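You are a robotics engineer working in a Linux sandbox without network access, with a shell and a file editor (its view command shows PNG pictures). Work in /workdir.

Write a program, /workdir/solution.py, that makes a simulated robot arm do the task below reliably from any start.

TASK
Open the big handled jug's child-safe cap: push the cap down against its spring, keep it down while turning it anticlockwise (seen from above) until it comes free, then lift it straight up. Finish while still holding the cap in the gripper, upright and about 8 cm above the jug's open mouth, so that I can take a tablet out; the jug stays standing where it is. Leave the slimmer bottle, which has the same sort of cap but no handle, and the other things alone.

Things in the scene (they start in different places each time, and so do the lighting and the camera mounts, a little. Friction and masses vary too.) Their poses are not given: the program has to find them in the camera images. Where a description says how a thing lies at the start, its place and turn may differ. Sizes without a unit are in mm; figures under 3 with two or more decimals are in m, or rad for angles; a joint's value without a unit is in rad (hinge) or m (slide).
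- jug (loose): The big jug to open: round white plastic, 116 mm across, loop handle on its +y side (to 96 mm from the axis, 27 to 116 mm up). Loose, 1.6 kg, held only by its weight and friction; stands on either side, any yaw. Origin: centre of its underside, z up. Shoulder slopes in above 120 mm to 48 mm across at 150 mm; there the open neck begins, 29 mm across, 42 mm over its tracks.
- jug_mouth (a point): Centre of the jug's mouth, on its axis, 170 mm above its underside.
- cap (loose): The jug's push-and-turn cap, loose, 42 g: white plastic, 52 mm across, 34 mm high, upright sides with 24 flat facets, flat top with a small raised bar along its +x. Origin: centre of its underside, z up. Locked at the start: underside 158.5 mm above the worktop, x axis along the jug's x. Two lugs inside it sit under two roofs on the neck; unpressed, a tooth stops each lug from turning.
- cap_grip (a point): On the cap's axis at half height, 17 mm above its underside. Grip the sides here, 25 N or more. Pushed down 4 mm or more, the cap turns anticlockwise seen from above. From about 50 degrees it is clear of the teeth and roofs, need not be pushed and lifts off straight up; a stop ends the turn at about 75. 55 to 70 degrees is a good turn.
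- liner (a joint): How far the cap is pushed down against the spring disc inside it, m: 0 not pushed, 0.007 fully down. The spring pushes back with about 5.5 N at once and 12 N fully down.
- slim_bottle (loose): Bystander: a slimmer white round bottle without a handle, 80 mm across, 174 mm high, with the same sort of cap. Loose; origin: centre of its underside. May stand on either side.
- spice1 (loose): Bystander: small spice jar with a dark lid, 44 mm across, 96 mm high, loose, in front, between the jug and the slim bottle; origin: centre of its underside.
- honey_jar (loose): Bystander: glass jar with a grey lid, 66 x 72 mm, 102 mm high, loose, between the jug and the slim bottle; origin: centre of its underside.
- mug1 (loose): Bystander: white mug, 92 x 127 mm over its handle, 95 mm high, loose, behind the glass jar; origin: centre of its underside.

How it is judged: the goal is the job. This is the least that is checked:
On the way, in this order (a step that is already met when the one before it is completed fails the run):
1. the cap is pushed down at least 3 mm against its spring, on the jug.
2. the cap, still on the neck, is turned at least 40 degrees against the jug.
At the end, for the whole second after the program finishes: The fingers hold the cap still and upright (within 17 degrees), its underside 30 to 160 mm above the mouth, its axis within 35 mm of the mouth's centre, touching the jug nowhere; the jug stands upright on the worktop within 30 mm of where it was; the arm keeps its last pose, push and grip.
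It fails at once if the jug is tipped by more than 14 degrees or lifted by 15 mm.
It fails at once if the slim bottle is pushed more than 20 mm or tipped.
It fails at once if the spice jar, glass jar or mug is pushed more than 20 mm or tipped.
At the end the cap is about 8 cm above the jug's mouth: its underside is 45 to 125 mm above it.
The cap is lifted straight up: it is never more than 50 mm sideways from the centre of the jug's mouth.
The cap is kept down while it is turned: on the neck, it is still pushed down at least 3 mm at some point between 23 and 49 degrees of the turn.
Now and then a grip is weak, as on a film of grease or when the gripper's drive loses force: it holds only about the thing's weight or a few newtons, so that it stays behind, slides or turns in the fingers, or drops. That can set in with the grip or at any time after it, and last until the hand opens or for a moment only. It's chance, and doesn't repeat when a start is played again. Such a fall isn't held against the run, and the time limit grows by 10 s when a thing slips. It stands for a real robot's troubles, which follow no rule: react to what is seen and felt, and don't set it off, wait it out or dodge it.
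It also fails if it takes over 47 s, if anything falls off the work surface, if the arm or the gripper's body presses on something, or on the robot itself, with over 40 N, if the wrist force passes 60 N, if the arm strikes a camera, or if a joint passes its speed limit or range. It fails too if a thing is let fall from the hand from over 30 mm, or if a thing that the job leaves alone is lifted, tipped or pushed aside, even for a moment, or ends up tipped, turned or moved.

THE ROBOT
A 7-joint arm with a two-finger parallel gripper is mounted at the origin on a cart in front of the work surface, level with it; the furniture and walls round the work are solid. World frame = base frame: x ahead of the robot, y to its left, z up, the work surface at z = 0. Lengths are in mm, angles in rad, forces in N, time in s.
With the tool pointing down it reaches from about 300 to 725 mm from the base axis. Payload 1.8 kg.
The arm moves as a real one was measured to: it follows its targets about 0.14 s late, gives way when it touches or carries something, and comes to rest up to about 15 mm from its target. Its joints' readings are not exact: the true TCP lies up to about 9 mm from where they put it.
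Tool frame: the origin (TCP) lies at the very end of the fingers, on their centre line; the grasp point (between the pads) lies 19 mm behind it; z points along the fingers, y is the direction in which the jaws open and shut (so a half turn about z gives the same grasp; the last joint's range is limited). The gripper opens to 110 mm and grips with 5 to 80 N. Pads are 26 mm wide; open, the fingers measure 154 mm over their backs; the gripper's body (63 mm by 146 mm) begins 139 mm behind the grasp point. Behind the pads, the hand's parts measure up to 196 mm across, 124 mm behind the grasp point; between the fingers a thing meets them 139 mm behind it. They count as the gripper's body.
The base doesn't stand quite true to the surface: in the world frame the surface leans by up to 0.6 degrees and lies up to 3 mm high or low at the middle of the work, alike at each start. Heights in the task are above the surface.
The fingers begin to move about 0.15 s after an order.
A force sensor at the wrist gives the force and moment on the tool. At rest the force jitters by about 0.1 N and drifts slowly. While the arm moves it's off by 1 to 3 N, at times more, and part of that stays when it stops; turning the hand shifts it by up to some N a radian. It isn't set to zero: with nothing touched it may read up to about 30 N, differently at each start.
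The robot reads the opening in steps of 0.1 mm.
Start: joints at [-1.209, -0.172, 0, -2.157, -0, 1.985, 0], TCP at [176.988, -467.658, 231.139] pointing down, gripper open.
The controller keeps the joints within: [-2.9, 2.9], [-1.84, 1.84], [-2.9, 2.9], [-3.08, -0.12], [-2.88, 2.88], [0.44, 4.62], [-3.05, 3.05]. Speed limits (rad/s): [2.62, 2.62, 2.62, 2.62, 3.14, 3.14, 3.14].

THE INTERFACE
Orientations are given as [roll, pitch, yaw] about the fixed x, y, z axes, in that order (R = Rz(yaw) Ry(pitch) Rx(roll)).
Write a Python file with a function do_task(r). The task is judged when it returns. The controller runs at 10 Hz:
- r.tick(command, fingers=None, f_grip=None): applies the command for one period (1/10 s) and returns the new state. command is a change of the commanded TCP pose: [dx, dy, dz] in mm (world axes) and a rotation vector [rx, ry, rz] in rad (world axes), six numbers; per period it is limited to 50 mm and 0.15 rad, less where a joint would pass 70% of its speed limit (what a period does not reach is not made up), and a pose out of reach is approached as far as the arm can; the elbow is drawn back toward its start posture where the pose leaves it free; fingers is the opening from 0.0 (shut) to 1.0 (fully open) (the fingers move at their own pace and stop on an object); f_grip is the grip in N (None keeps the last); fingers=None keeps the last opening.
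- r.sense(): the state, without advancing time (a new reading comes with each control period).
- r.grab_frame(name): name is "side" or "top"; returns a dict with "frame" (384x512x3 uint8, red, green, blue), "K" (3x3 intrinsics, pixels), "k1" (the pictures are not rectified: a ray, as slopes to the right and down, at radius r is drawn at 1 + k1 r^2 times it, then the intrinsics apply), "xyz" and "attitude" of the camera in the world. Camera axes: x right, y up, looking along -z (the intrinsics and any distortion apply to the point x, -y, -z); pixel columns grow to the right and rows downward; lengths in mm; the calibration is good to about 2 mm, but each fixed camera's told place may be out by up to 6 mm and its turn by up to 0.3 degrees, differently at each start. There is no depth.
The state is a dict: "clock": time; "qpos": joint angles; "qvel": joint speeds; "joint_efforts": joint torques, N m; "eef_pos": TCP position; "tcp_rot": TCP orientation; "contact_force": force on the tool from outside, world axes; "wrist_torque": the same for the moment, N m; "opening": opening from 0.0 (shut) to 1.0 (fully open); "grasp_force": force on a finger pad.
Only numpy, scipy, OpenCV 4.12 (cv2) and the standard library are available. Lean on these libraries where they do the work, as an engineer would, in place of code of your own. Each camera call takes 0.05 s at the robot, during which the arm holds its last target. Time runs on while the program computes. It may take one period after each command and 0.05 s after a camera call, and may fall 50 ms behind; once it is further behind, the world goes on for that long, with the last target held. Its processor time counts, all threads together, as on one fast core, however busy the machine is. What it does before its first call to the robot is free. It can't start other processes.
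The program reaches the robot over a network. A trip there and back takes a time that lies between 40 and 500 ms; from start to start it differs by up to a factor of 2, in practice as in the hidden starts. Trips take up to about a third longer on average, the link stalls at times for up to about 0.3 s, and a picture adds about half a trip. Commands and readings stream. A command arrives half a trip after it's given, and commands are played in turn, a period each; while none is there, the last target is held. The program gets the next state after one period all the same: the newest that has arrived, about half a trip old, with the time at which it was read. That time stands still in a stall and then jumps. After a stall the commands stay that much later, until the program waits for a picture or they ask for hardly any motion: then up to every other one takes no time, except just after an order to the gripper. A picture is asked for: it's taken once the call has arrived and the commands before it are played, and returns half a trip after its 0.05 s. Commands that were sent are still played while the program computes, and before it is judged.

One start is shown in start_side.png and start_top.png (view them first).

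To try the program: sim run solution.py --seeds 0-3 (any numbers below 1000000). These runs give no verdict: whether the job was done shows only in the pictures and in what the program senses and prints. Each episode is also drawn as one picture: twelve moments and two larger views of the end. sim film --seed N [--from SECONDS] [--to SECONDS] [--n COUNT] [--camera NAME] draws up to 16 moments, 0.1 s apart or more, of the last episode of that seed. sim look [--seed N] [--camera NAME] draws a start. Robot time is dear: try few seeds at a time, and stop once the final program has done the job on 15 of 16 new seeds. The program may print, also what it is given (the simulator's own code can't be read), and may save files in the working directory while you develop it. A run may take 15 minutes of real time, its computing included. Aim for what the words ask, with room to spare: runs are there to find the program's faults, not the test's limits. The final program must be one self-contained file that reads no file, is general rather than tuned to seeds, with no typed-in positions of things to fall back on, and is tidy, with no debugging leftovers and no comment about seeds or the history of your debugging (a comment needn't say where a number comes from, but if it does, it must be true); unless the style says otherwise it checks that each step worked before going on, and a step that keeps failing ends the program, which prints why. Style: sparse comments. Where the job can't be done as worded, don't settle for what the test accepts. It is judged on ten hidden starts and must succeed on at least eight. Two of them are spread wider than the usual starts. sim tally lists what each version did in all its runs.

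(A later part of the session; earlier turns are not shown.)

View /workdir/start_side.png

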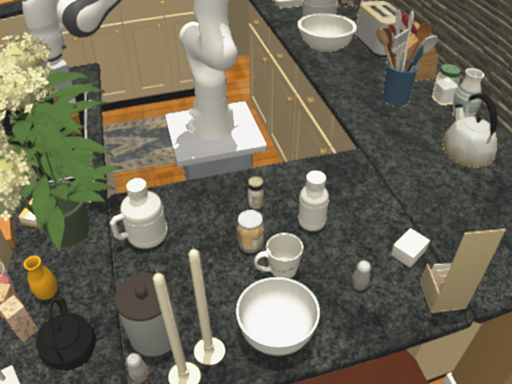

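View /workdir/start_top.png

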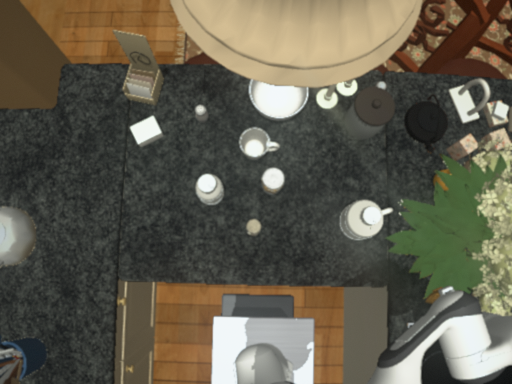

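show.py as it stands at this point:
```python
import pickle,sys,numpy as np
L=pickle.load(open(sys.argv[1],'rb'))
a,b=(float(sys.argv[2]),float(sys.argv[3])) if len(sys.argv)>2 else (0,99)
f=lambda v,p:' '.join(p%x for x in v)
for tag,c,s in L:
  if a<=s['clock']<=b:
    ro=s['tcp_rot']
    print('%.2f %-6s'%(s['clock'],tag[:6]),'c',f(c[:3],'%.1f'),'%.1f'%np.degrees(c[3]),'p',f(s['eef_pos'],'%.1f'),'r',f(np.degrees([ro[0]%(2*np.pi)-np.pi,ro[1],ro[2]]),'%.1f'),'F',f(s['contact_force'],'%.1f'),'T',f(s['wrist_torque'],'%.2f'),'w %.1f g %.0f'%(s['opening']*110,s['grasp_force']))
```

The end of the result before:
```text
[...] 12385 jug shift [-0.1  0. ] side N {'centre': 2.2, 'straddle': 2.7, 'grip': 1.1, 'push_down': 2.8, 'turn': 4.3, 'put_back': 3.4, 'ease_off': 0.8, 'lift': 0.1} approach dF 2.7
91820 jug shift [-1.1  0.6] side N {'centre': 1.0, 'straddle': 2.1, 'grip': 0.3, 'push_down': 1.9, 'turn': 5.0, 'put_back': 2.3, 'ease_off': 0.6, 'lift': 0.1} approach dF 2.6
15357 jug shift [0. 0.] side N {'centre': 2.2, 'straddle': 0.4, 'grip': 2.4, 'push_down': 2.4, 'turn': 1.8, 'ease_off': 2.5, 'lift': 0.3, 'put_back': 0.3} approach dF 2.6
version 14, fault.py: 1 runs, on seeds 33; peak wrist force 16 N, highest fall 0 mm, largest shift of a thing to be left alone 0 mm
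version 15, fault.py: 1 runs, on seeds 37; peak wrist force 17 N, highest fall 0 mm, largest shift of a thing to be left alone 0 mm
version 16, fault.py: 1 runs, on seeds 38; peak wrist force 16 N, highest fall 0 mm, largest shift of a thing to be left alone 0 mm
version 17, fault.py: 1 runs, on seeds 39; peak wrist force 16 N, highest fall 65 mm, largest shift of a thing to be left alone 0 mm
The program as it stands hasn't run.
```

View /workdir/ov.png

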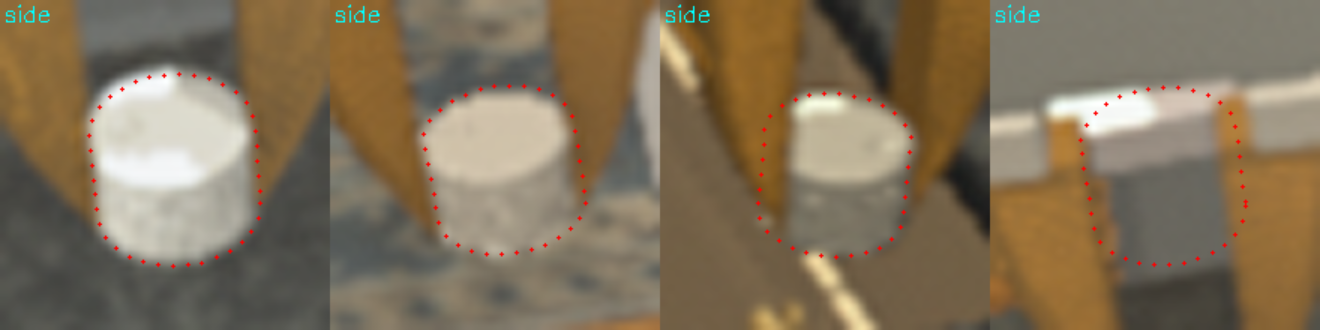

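```bash
cd /workdir; python3 show.py data/l15357.pkl 23.5 30 | awk 'NR%2==0'; cp $(ls -t pics/film_*_39.png | head -1) ov.png
```

View /workdir/ov.png

```text
23.66 lift   c 502.3 -143.4 270.7 -7.0 p 507.5 -137.7 261.3 r 0.7 -0.1 -7.8 F -6.0 6.0 -2.1 T -0.03 0.07 0.16 w 49.0 g 50
23.86 lift   c 502.3 -143.4 270.7 -7.0 p 507.6 -137.8 261.9 r 0.7 -0.1 -7.8 F -5.8 6.0 -2.1 T -0.03 0.09 0.17 w 52.3 g 0
24.06 put_ba c 502.1 -143.4 256.7 -7.1 p 507.6 -137.8 261.9 r 0.7 -0.1 -7.8 F -5.7 5.9 -2.1 T -0.02 0.09 0.17 w 53.0 g 0
24.26 stradd c 501.9 -143.5 249.7 -7.1 p 505.7 -137.3 257.6 r 0.7 0.2 -7.8 F -5.0 5.4 -1.3 T -0.02 0.06 0.16 w 5.2 g 0
24.46 stradd c 501.9 -143.5 249.7 -7.1 p 503.2 -136.6 249.6 r 0.8 0.4 -7.8 F -6.1 5.5 -2.6 T -0.02 0.08 0.17 w 20.2 g 0
24.66 stradd c 501.9 -143.5 249.7 -7.1 p 503.0 -136.6 248.8 r 0.8 0.5 -7.8 F -6.1 5.7 -2.1 T -0.03 0.06 0.16 w 98.4 g 0
24.86 stradd c 502.1 -143.6 243.8 -7.1 p 503.1 -136.6 248.8 r 0.8 0.4 -7.8 F -5.9 5.9 -2.2 T -0.02 0.07 0.16 w 109.8 g 0
25.06 stradd c 503.1 -144.5 210.0 -7.4 p 504.5 -137.0 244.4 r 0.7 0.1 -7.8 F -5.7 5.8 -0.7 T -0.03 0.07 0.16 w 110.0 g 0
25.26 stradd c 504.1 -145.4 176.2 -7.7 p 506.2 -138.2 216.1 r 0.6 -0.2 -7.9 F -6.6 5.7 -2.1 T -0.02 0.07 0.16 w 110.0 g 0
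25.46 stradd c 504.2 -145.6 170.3 -7.8 p 505.4 -138.8 177.9 r 0.7 0.3 -8.0 F -5.9 5.6 -3.2 T -0.03 0.07 0.17 w 110.0 g 0
25.66 stradd c 504.2 -145.6 170.3 -7.8 p 504.6 -138.7 164.8 r 0.7 0.7 -8.1 F -5.5 5.5 -2.4 T -0.04 0.03 0.16 w 110.0 g 0
25.86 stradd c 504.5 -145.5 173.1 -7.7 p 505.2 -138.9 165.0 r 0.7 0.6 -8.1 F -5.7 5.6 -2.1 T -0.02 0.05 0.17 w 110.0 g 0
26.06 stradd c 504.6 -145.5 175.7 -7.5 p 505.4 -139.0 165.1 r 0.7 0.6 -8.1 F -5.9 5.8 -2.0 T -0.03 0.06 0.17 w 110.0 g 0
26.26 stradd c 504.5 -145.3 178.2 -7.4 p 506.8 -139.4 166.6 r 0.7 0.4 -8.1 F -5.7 5.6 -2.2 T -0.03 0.06 0.17 w 110.0 g 0
26.46 centre c 504.1 -145.1 179.2 -7.3 p 508.3 -139.8 168.7 r 0.6 0.2 -8.1 F -5.7 5.6 -1.8 T -0.02 0.06 0.16 w 110.0 g 0
26.66 centre c 504.1 -145.1 179.2 -7.3 p 508.8 -139.9 170.0 r 0.6 0.0 -8.1 F -5.6 5.7 -2.0 T -0.03 0.08 0.16 w 110.0 g 0
26.86 centre c 502.4 -144.5 179.3 -7.2 p 508.8 -139.9 170.2 r 0.6 0.0 -8.1 F -5.8 5.6 -2.0 T -0.02 0.08 0.17 w 110.0 g 0
27.06 centre c 500.7 -143.9 179.3 -7.1 p 508.8 -139.9 170.5 r 0.6 -0.0 -8.0 F -5.7 6.0 -2.1 T -0.02 0.08 0.16 w 71.9 g 0
27.26 centre c 499.0 -143.3 179.2 -7.0 p 508.4 -139.8 171.3 r 0.6 0.0 -7.9 F -5.6 5.6 -2.2 T -0.03 0.08 0.16 w 64.9 g 0
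27.46 centre c 497.6 -142.8 178.6 -6.9 p 508.0 -139.7 172.1 r 0.6 0.0 -7.8 F -6.0 5.6 -2.3 T -0.02 0.08 0.16 w 60.0 g 0
27.66 centre c 496.3 -142.4 177.6 -6.9 p 507.7 -139.6 172.4 r 0.6 0.0 -7.8 F -5.6 5.6 -2.1 T -0.02 0.07 0.16 w 55.3 g 0
27.86 centre c 495.2 -142.0 176.7 -6.9 p 506.6 -139.3 171.7 r 0.6 0.1 -7.8 F -5.2 5.6 -1.8 T -0.02 0.07 0.16 w 50.5 g 0
28.06 centre c 494.8 -141.7 176.1 -6.9 p 504.9 -138.8 170.7 r 0.7 0.3 -7.8 F -5.9 5.6 -1.5 T -0.02 0.06 0.17 w 45.7 g 0
```

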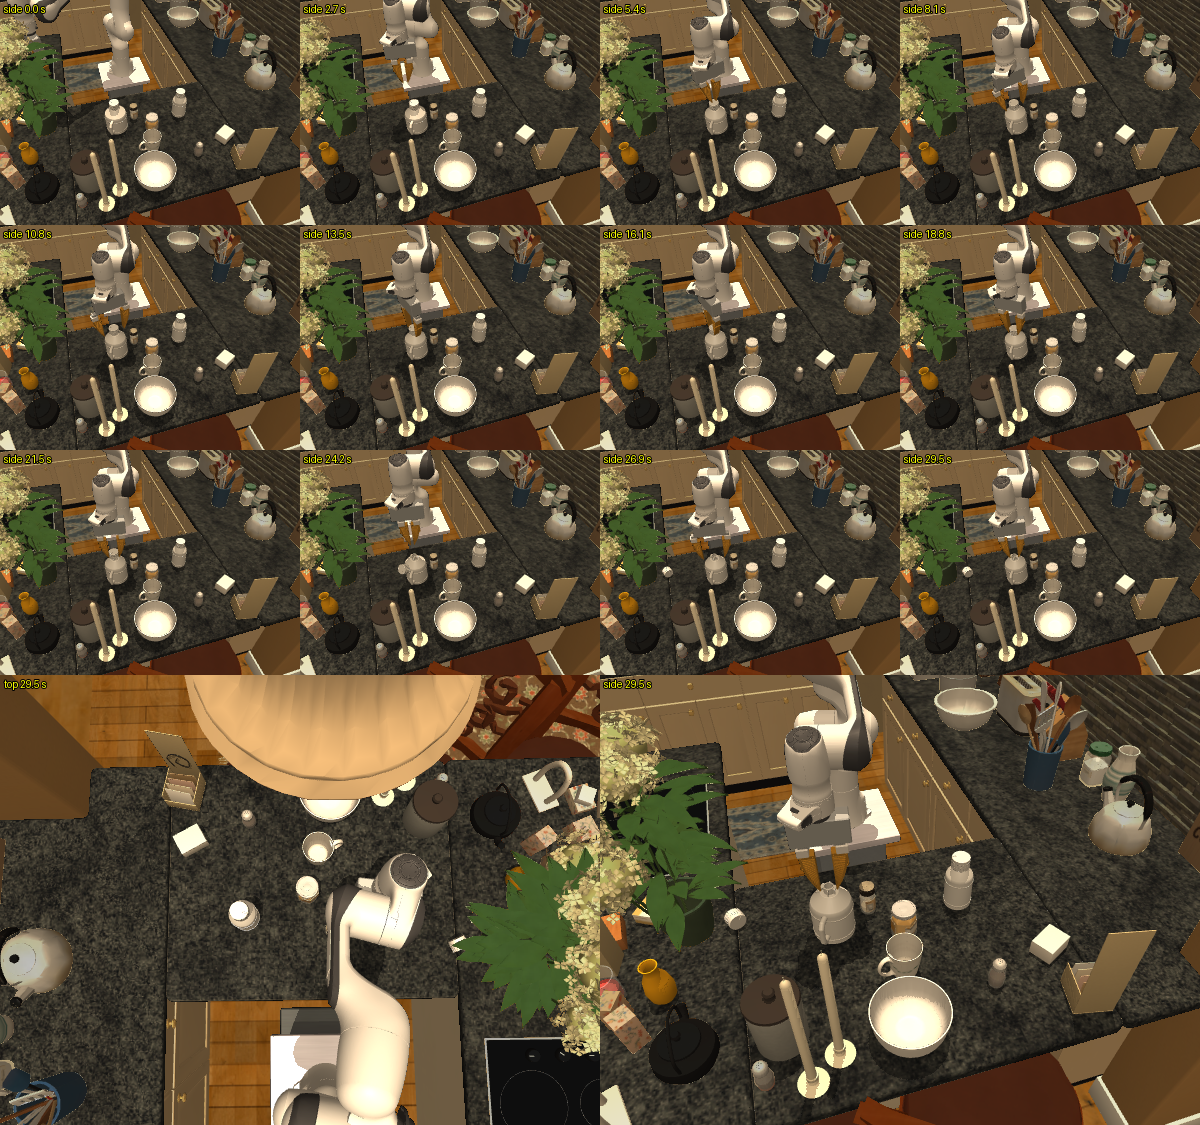

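```bash
cd /workdir; sed -n '1,36p;104,500p' solution.py; sim run solution.py --seeds 200-203 | grep -v printed
```

```text
"""Open the handled jug's push-and-turn cap and hold it above the mouth. Units: mm, rad, N, s."""
import cv2
import numpy as np
from scipy import ndimage
from scipy.spatial.transform import Rotation

CAP_WIDTH = 52.0
CAP_UNDERSIDE = 158.5
CAP_TOP = 192.5
MOUTH_HEIGHT = 170.0
BODY_PROFILE = [(58, 0), (58, 120), (24, 150)]  # (radius, height)
CAP_PROFILE = [(CAP_WIDTH / 2, CAP_UNDERSIDE), (CAP_WIDTH / 2, CAP_TOP)]
MIN_CONTRAST = 0.28

FULL_OPENING = 110.0
SENSOR_LEVER = 0.27  # m, wrist sensor to pads
SPLAY = 1.2  # mm per N by which the soft arm strains outward when it presses down
WAYPOINT = [310.0, -180.0, 265.0]  # close to the base, clear of the worktop's clutter
GRIP_YAW = -1.25
CROSS_YAW = GRIP_YAW + np.pi / 2
GRIP_DEPTH = 29.0  # fingertips below the cap's top; clears the shoulder when pushed
TOUCH_GRIP = 5.0
FIRM_GRIP = 50.0
MIN_GRIP = 25.0
PUSH_FORCE = 16.0
PULL_FORCE = 7.0
MAX_SINK = 10.5  # the spring gives 7 mm, so more means that the fingers slide
TURN = np.radians(62)
FREE_TURN = np.radians(54)
TOP_UP_TURN = np.radians(22)  # cannot take a cap that is not yet free as far as its stop
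STOP_TORQUE = 0.14  # N m of sudden rise
LIFT = MOUTH_HEIGHT + 80.0 - CAP_UNDERSIDE
ATTEMPTS = 5


class Abort(Exception):
        radius = np.hypot(*np.meshgrid(g, g))
        inner, outer = (radius > 40) & (radius < 54), (radius > 66) & (radius < 80)
        score = cv2.filter2D(plan, -1, inner / inner.sum() - outer / outer.sum())
        peaks = np.flatnonzero(score == ndimage.maximum_filter(score, 15))
        peaks = peaks[np.argsort(-score.flat[peaks])[:6]]
        return np.c_[x.flat[peaks], y.flat[peaks]]


class Arm:
    """The arm with its tool pointing down. Poses and moves are [x, y, z, yaw]."""

    def __init__(self, r):
        self.r = r
        self.state = r.sense()
        self.target = self.pose
        self.zero = self.wrench
        self.push_change = 0.0

    @property
    def pose(self):
        return np.r_[self.state["eef_pos"], self.state["tcp_rot"][2]]

    @property
    def width(self):
        return self.state["opening"] * FULL_OPENING

    @property
    def wrench(self):
        return np.r_[self.state["contact_force"], self.state["wrist_torque"]]

    @property
    def push(self):
        return (self.wrench - self.zero)[2]

    @property
    def twist(self):
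        """Moment against an anticlockwise turn."""
        return -(self.wrench - self.zero)[5]

    @property
    def side_force(self):
        """Horizontal force on the pads, from the moments: they are far quieter than the forces."""
        mx, my = (self.wrench - self.zero)[3:5]
        return np.array([-my, mx]) / SENSOR_LEVER

    def step(self, move=(0, 0, 0, 0), width=None, grip=None):
        """Send one move, then hold still for as long as the link brings no new reading."""
        clock, push = self.state["clock"], self.push
        fingers = None if width is None else width / FULL_OPENING
        self.target = self.target + move
        self.state = self.r.tick([*move[:3], 0, 0, move[3]], fingers, grip)
        for _ in range(30):
            if self.state["clock"] > clock:
                self.push_change = self.push - push
                return
            self.state = self.r.tick([0] * 6)
        raise Abort("the robot sends no new readings")

    def wait(self, periods, **gripper):
        self.step(**gripper)
        for _ in range(periods - 1):
            self.step()

    def tare(self):
        readings = []
        for _ in range(3):
            self.step()
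            readings.append(self.wrench)
        self.zero = np.mean(readings, axis=0)

    def glide(self, goal):
        """Carry the target smoothly to the goal."""
        move = goal - self.target
        periods = int(max(np.linalg.norm(move[:3]) / 24, abs(move[3]) / 0.095)) + 3
        u = np.linspace(0, 1, periods + 1)
        for share in np.diff(u * u * (3 - 2 * u)):
            self.step(share * move)

    def toward(self, goal):
        limit = np.array([3, 3, 7, 0.05])
        return np.clip(0.25 * (goal - self.pose), -limit, limit)

    def settle(self, goal, tolerance):
        """Work off the error that joint friction leaves after a move."""
        self.wait(3)
        for _ in range(15):
            if np.abs(goal - self.pose)[:3].max() < tolerance:
                return
            self.step(self.toward(goal))
        if np.abs(goal - self.pose)[:3].max() > tolerance + 3:
            raise Abort(f"the arm does not reach {goal[:3].round()}")

    def comply(self, push, turn=0.0):
        """One period of pressing down with a force while giving way sideways."""
        outward = self.pose[:2] / np.linalg.norm(self.pose[:2])
        side = np.clip(0.5 * self.side_force, -2, 2) - SPLAY * self.push_change * outward
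        rise = np.clip(0.35 * (self.push - push), -3, 3)
        self.step(np.r_[side, rise, turn])

    def open_hand(self):
        self.step(width=FULL_OPENING, grip=TOUCH_GRIP)
        for _ in range(20):
            if self.width > FULL_OPENING - 10:
                return
            self.step()
        raise Abort("the hand does not open")


def find_jug(r):
    profiles = [BODY_PROFILE, CAP_PROFILE]
    for _ in range(ATTEMPTS):
        top, side = View(r.grab_frame("top")), View(r.grab_frame("side"))
        matches = []
        for blob in top.jug_sized_blobs():
            top_xy, top_contrast = top.fit(blob, profiles)
            side_xy, side_contrast = side.fit(top_xy, profiles)
            matches.append(((top_contrast + side_contrast) / 2, (top_xy + side_xy) / 2))
        contrast, xy = max(matches, key=lambda match: match[0])
        if contrast > MIN_CONTRAST:
            print(f"Jug seen at {xy.round()}, outline contrast {contrast:.2f}.")
            return xy
    raise Abort("nothing in the pictures has the jug's outline")


def approach(arm, xy):
    above = np.r_[xy, CAP_TOP + 33, CROSS_YAW]
    arm.step(width=20, grip=TOUCH_GRIP)
    arm.glide(np.r_[WAYPOINT, (arm.pose[3] + CROSS_YAW) / 2])
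    arm.glide(above)
    arm.settle(above, 5)


def feel_top(arm, xy):
    """The arm's height reading when the fingertips rest on the cap."""
    arm.wait(2)
    arm.tare()
    while arm.pose[2] > CAP_TOP - 16 and arm.target[2] > CAP_TOP - 45:
        before = arm.pose
        move = arm.toward(np.r_[xy, before[2:]])
        move[2] = -np.clip(0.4 * (5.5 - arm.push), 0.5, 2)
        arm.step(move)
        if arm.push > 3.5 and before[2] - arm.pose[2] < 0.4:
            top = arm.pose[2]
            arm.glide(np.r_[arm.target[:2], top + 5, arm.target[3]])
            return top
    raise Abort("the cap is not felt where it was seen")


def straddle(arm, goal):
    arm.open_hand()
    arm.glide(np.r_[(arm.target + goal - arm.pose)[:2], goal[2:]])
    arm.settle(goal, 3)


def centre(arm, goal, clearance):
    """Close softly, giving way along the jaws; return the goal moved onto the cap's middle."""
    arm.tare()
    jaws = np.array([np.sin(arm.pose[3]), -np.cos(arm.pose[3]), 0, 0])
    ordered, before, touched = CAP_WIDTH + 2 * clearance, arm.width, False
    for period in range(60):
        if arm.width < CAP_WIDTH - 6:
            raise Abort("the cap is not on the neck")
        force = arm.side_force @ jaws[:2]
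        stalled = ordered < arm.width - 6 and before - arm.width < 1
        if stalled and arm.width < CAP_WIDTH + 9 and abs(force) < (0.6 if period < 35 else 2):
            return goal + jaws * (jaws @ (arm.pose - goal))
        ordered = max(ordered - np.interp(abs(force), [0.4, 1.6], [2.4, 0]), 0)
        before = arm.width
        move = arm.toward(goal)
        touched = touched or abs(force) > 0.3
        if touched:
            give = np.clip(0.7 * (force - np.clip(force, -0.2, 0.2)), -2, 2)
            move += jaws * (give - jaws @ move)
        arm.step(move, width=ordered)
    raise Abort(f"the fingers do not settle on the cap's sides (opening {arm.width:.0f} mm)")


class CapRemoval:
    """Push, turn and lift, remembering the turn made so far in case of a slip."""

    def __init__(self, arm):
        self.arm = arm
        self.seat = arm.pose
        self.turned = 0.0
        self.free = False

    @property
    def height(self):
        return self.arm.pose[2] - self.seat[2]

    @property
    def in_hand(self):
        return abs(self.arm.width - CAP_WIDTH) < 9

    def attempt(self):
        self.grip()
        if not self.free:
            self.push_down()
            unbroken = self.turn()
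            self.free = True
            if not unbroken:
                raise Regrip("the cap must settle level after an interrupted turn")
        if self.arm.width > CAP_WIDTH:
            raise Regrip("the cap sits askew between the pads")
        self.ease_off()
        self.lift()

    def check_grip(self):
        if not self.in_hand:
            raise Regrip("the cap left the fingers")
        if self.arm.state["grasp_force"] < MIN_GRIP:
            raise Regrip("the grip is weak")
        if self.height < -MAX_SINK:
            raise Regrip("the fingers slid down the cap")

    def grip(self):
        self.arm.wait(3, width=0, grip=FIRM_GRIP)
        for _ in range(10):
            if self.arm.state["grasp_force"] > 0.8 * FIRM_GRIP:
                break
            self.arm.step()
        self.seat = self.arm.pose
        self.check_grip()

    def push_down(self):
        for _ in range(40):
            self.arm.comply(PUSH_FORCE)
            self.check_grip()
            if self.arm.push > PUSH_FORCE - 1.5 and self.height < -3:
                print(f"Cap pushed down {-self.height:.1f} mm with {self.arm.push:.0f} N.")
                return
        raise Regrip("the cap does not go down")

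    def turn(self):
        """Complete the turn; return whether all of it was made in one go with the cap held down."""
        arm = self.arm
        locked_yaw, twists = arm.pose[3] - self.turned, []
        unbroken = self.turned < 0.1
        for _ in range(50):
            angle = arm.pose[3] - locked_yaw
            held_down = arm.push > PUSH_FORCE - 5
            unbroken = unbroken and held_down
            if held_down:
                self.turned, self.free = angle, angle > FREE_TURN
            twists.append(arm.twist)
            if arm.twist - min(twists[-5:]) > STOP_TORQUE:
                print(f"Cap met a stop at {np.degrees(angle):.0f} degrees; backing off.")
                for _ in range(2):
                    arm.comply(PUSH_FORCE, -0.11)
                return unbroken
            if self.turned > TURN - 0.03:
                print(f"Cap turned {np.degrees(self.turned):.0f} degrees, {-self.height:.1f} mm down.")
                return unbroken
            arm.comply(PUSH_FORCE, min(0.25 * (TURN - angle), 0.05) if held_down else 0.0)
            self.check_grip()
        raise Regrip("the cap does not turn")

    def ease_off(self):
        """Draw the cap off the neck with a pull well under the jug's weight."""
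        resisted = 0
        for _ in range(60):
            self.arm.comply(-PULL_FORCE)
            self.check_grip()
            if self.height > MOUTH_HEIGHT - CAP_UNDERSIDE:
                return
            if self.height < 4:
                self.seat[[0, 1, 3]] = self.arm.pose[[0, 1, 3]]
            resisted += self.arm.push < 1.5 - PULL_FORCE
            if resisted > 5:
                break
        self.turned, self.free = min(self.turned, TURN - TOP_UP_TURN), False
        raise Regrip("the cap is not free")

    def lift(self):
        arm = self.arm
        goal = self.seat + [0, 0, LIFT, 0]
        for _ in range(40):
            if np.abs(goal - arm.pose).max() < 6:
                break
            arm.step(arm.toward(goal) * [1, 1, 0.8, 0])
            self.check_grip()
        for _ in range(6):
            arm.step()
            self.check_grip()
        if np.abs(goal - arm.pose).max() > 12:
            raise Abort("the arm does not bring the cap to its place above the mouth")

    def put_back(self):
        """Rest the cap on the neck, free of load, so that the hand may open."""
        arm = self.arm
        for _ in range(40):
            if not self.in_hand or self.height < 2 or (self.height < 16 and arm.push > 3):
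                break
            arm.step(arm.toward(self.seat))
        if self.in_hand and self.height > 20:
            raise Abort("the cap cannot be put back for a new grip")
        for _ in range(25):
            if abs(arm.push) < 3:
                break
            arm.comply(-3 * np.sign(arm.push))


def open_jug(r):
    xy = find_jug(r)
    arm = Arm(r)
    approach(arm, xy)
    goal = np.r_[xy, feel_top(arm, xy) - GRIP_DEPTH, CROSS_YAW]
    clearance = 22.0
    straddle(arm, goal)
    goal = centre(arm, goal, clearance)
    goal[3] = GRIP_YAW
    removal = CapRemoval(arm)
    for _ in range(ATTEMPTS):
        straddle(arm, goal)
        goal = centre(arm, goal, clearance)
        print(f"Cap felt at {goal[:2].round()}, its top at {goal[2] + GRIP_DEPTH:.0f}.")
        try:
            removal.attempt()
            return
        except Regrip as trouble:
            print(f"Letting go: {trouble}.")
            removal.put_back()
            goal[3], clearance = arm.pose[3], 11.0
    raise Abort(f"the cap did not come off in {ATTEMPTS} attempts")


def do_task(r):
    try:
        open_jug(r)
        print("Done: the cap is held above the open jug.")
    except Abort as reason:
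        print(f"Stopped: {reason}.")
seed 200: ran (26.63 s)
  peaks (forces smoothed over 0.04 s; joint_speed as a share of its limit): {'wrist_N': 16.34, 'joint_speed': 0.39}
    Jug seen at [460. 200.], outline contrast 0.57.
    Cap felt at [463. 202.], its top at 199.
    Cap pushed down 7.6 mm with 17 N.
    Cap turned 60 degrees, 7.3 mm down.
    Done: the cap is held above the open jug.
seed 201: ran (30.35 s)
  peaks (forces smoothed over 0.04 s; joint_speed as a share of its limit): {'wrist_N': 16.8, 'joint_speed': 0.38}
    Jug seen at [ 455. -118.], outline contrast 0.53.
    Cap felt at [ 458. -121.], its top at 199.
    Cap pushed down 7.4 mm with 15 N.
    Cap turned 62 degrees, 7.4 mm down.
    Letting go: the grip is weak.
    Cap felt at [ 458. -122.], its top at 199.
    Done: the cap is held above the open jug.
seed 202: ran (27.87 s)
  peaks (forces smoothed over 0.04 s; joint_speed as a share of its limit): {'wrist_N': 16.52, 'joint_speed': 0.39}
    Jug seen at [461. 305.], outline contrast 0.57.
    Cap felt at [464. 306.], its top at 199.
    Cap pushed down 7.5 mm with 15 N.
    Cap turned 61 degrees, 7.4 mm down.
    Done: the cap is held above the open jug.
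seed 203: ran (28.82 s)
  peaks (forces smoothed over 0.04 s; joint_speed as a share of its limit): {'wrist_N': 16.33, 'joint_speed': 0.38}
    Jug seen at [649. 186.], outline contrast 0.58.
    Cap felt at [652. 185.], its top at 201.
    Cap pushed down 7.9 mm with 15 N.
    Cap turned 61 degrees, 7.9 mm down.
    Done: the cap is held above the open jug.
seed 200 drawn, picture: /workdir/pics/film_32_200.png
seed 201 drawn, picture: /workdir/pics/film_32_201.png
seed 202 drawn, picture: /workdir/pics/film_32_202.png
seed 203 drawn, picture: /workdir/pics/film_32_203.png
4 run
```

```bash
cd /workdir; sim run solution.py --seeds 204-209 | grep -v -e printed -e drawn
```

```text
seed 204: ran (26.39 s)
  peaks (forces smoothed over 0.04 s; joint_speed as a share of its limit): {'wrist_N': 16.47, 'joint_speed': 0.38}
    Jug seen at [473. 341.], outline contrast 0.58.
    Cap felt at [477. 344.], its top at 199.
    Cap pushed down 7.5 mm with 15 N.
    Cap turned 61 degrees, 7.5 mm down.
    Done: the cap is held above the open jug.
seed 205: ran (26.12 s)
  peaks (forces smoothed over 0.04 s; joint_speed as a share of its limit): {'wrist_N': 16.84, 'joint_speed': 0.38}
    Jug seen at [411. 160.], outline contrast 0.59.
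    Cap felt at [413. 162.], its top at 198.
    Cap pushed down 7.5 mm with 16 N.
    Cap turned 61 degrees, 7.4 mm down.
    Done: the cap is held above the open jug.
seed 206: ran (26.62 s)
  peaks (forces smoothed over 0.04 s; joint_speed as a share of its limit): {'wrist_N': 15.87, 'joint_speed': 0.39}
    Jug seen at [562. 228.], outline contrast 0.57.
    Cap felt at [568. 231.], its top at 200.
    Cap pushed down 7.5 mm with 15 N.
    Cap turned 61 degrees, 7.4 mm down.
    Done: the cap is held above the open jug.
seed 207: ran (26.27 s)
  peaks (forces smoothed over 0.04 s; joint_speed as a share of its limit): {'wrist_N': 16.58, 'joint_speed': 0.38}
    Jug seen at [379. 235.], outline contrast 0.61.
    Cap felt at [385. 240.], its top at 198.
    Cap pushed down 7.4 mm with 16 N.
    Cap turned 61 degrees, 7.2 mm down.
    Done: the cap is held above the open jug.
seed 208: ran (31.91 s)
  peaks (forces smoothed over 0.04 s; joint_speed as a share of its limit): {'wrist_N': 16.41, 'joint_speed': 0.38}
    Jug seen at [611. 340.], outline contrast 0.62.
    Cap felt at [611. 343.], its top at 201.
    Letting go: the grip is weak.
    Cap felt at [612. 343.], its top at 201.
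    Cap pushed down 7.7 mm with 15 N.
    Cap turned 60 degrees, 7.7 mm down.
    Done: the cap is held above the open jug.
seed 209: ran (25.92 s)
  peaks (forces smoothed over 0.04 s; joint_speed as a share of its limit): {'wrist_N': 16.35, 'joint_speed': 0.39}
    Jug seen at [514. -88.], outline contrast 0.53.
    Cap felt at [522. -86.], its top at 199.
    Cap pushed down 7.5 mm with 15 N.
    Cap turned 60 degrees, 7.4 mm down.
    Done: the cap is held above the open jug.
6 run
```

```bash
cd /workdir; sim run solution.py --seeds 210-215 | grep -v -e printed -e drawn; sim tally | tail -3; python3 - <<'E'
import cv2,glob,numpy as np
ims=[]
for s in range(200,216):
    i=cv2.imread(glob.glob(f'pics/film_*_{s}.png')[0])[790:1010,730:1050]
    i=cv2.resize(i,None,fx=1.5,fy=1.5,interpolation=cv2.INTER_CUBIC); cv2.putText(i,str(s),(4,20),0,.7,(0,255,255),2); ims.append(i)
cv2.imwrite('ov.png',np.vstack([np.hstack(ims[k:k+4]) for k in range(0,16,4)]))
E
```

View /workdir/ov.png

```text
seed 210: ran (30.62 s)
  peaks (forces smoothed over 0.04 s; joint_speed as a share of its limit): {'wrist_N': 16.73, 'joint_speed': 0.38}
    Jug seen at [ 361. -282.], outline contrast 0.54.
    Cap felt at [ 370. -280.], its top at 198.
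    Letting go: the grip is weak.
    Cap felt at [ 370. -279.], its top at 198.
    Cap pushed down 7.5 mm with 15 N.
    Cap turned 61 degrees, 7.5 mm down.
    Done: the cap is held above the open jug.
seed 211: ran (27.06 s)
  peaks (forces smoothed over 0.04 s; joint_speed as a share of its limit): {'wrist_N': 15.99, 'joint_speed': 0.39}
    Jug seen at [615. 102.], outline contrast 0.58.
    Cap felt at [624. 103.], its top at 201.
    Cap pushed down 7.5 mm with 15 N.
    Cap turned 61 degrees, 7.4 mm down.
    Done: the cap is held above the open jug.
seed 212: ran (25.46 s)
  peaks (forces smoothed over 0.04 s; joint_speed as a share of its limit): {'wrist_N': 16.75, 'joint_speed': 0.39}
    Jug seen at [ 426. -265.], outline contrast 0.51.
    Cap felt at [ 428. -265.], its top at 199.
    Cap pushed down 7.3 mm with 15 N.
    Cap turned 60 degrees, 7.3 mm down.
    Done: the cap is held above the open jug.
seed 213: ran (25.92 s)
  peaks (forces smoothed over 0.04 s; joint_speed as a share of its limit): {'wrist_N': 16.68, 'joint_speed': 0.39}
    Jug seen at [ 422. -274.], outline contrast 0.57.
    Cap felt at [ 433. -274.], its top at 198.
    Cap pushed down 7.6 mm with 18 N.
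    Cap turned 60 degrees, 7.5 mm down.
    Done: the cap is held above the open jug.
seed 214: ran (27.54 s)
  peaks (forces smoothed over 0.04 s; joint_speed as a share of its limit): {'wrist_N': 16.72, 'joint_speed': 0.39}
    Jug seen at [550. 286.], outline contrast 0.48.
    Cap felt at [556. 289.], its top at 200.
    Cap pushed down 7.7 mm with 15 N.
    Cap turned 61 degrees, 7.6 mm down.
    Done: the cap is held above the open jug.
seed 215: ran (26.34 s)
  peaks (forces smoothed over 0.04 s; joint_speed as a share of its limit): {'wrist_N': 16.25, 'joint_speed': 0.39}
    Jug seen at [496. 251.], outline contrast 0.55.
    Cap felt at [500. 253.], its top at 200.
    Cap pushed down 7.7 mm with 15 N.
    Cap turned 61 degrees, 7.5 mm down.
    Done: the cap is held above the open jug.
6 run
version 16, fault.py: 1 runs, on seeds 38; peak wrist force 16 N, highest fall 0 mm, largest shift of a thing to be left alone 0 mm
version 17, fault.py: 1 runs, on seeds 39; peak wrist force 16 N, highest fall 65 mm, largest shift of a thing to be left alone 0 mm
version 18, solution.py as it stands: 16 runs, on seeds 200-215; peak wrist force 17 N, highest fall 0 mm, largest shift of a thing to be left alone 0 mm
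```

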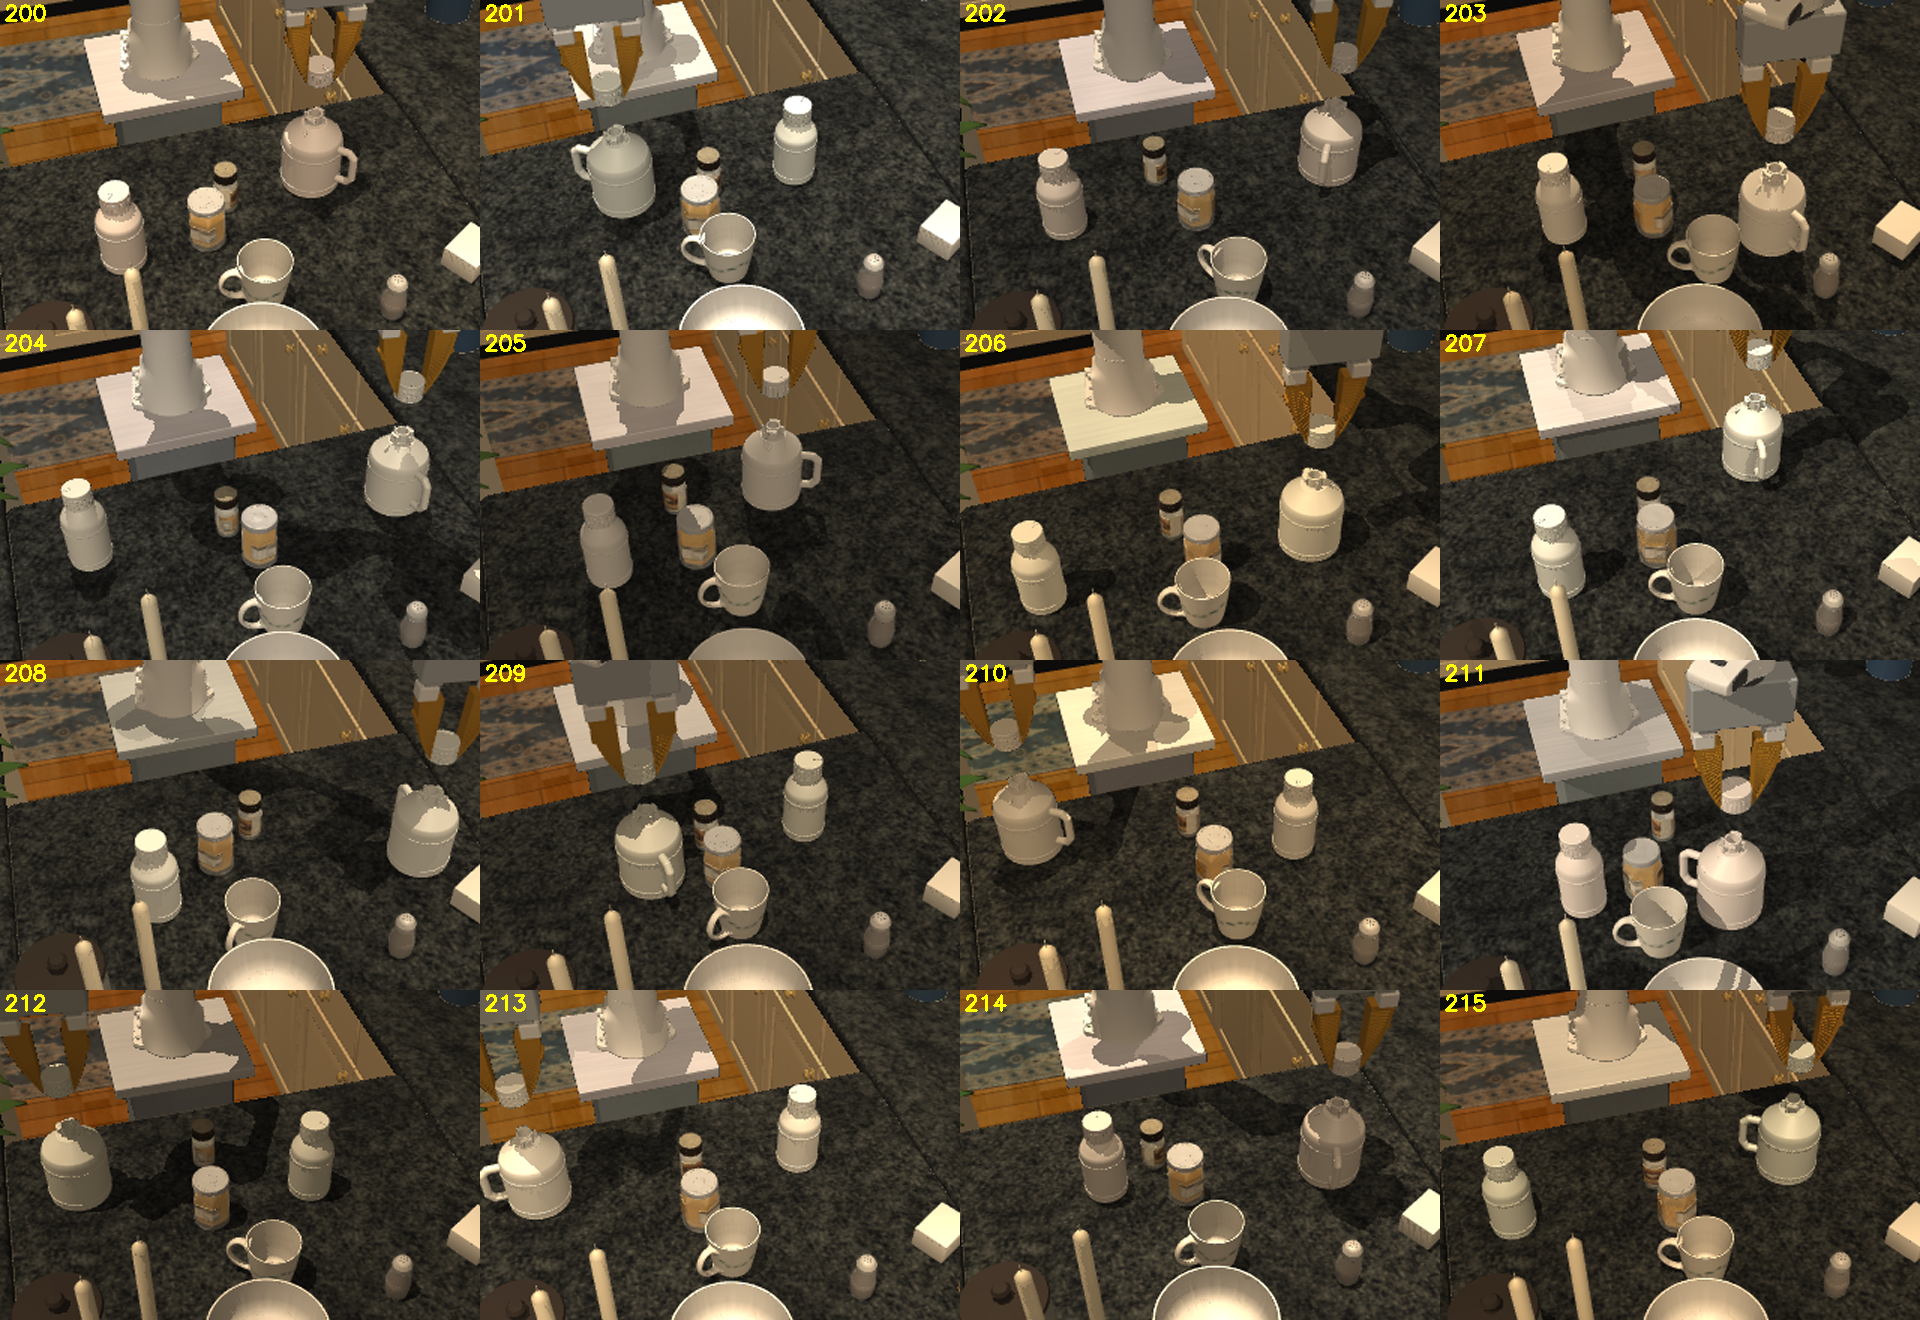

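```bash
cd /workdir; rm -rf data __pycache__ grab.py vis.py exp1.py show.py dev.py fault.py harness.txt ev.py tri.py strip.py out.txt ov.png m_side.png m_top.png; ls; sim tally | tail -1
```

```text
pics
solution.py
start_side.png
start_top.png
version 18, solution.py as it stands: 16 runs, on seeds 200-215; peak wrist force 17 N, highest fall 0 mm, largest shift of a thing to be left alone 0 mm
```

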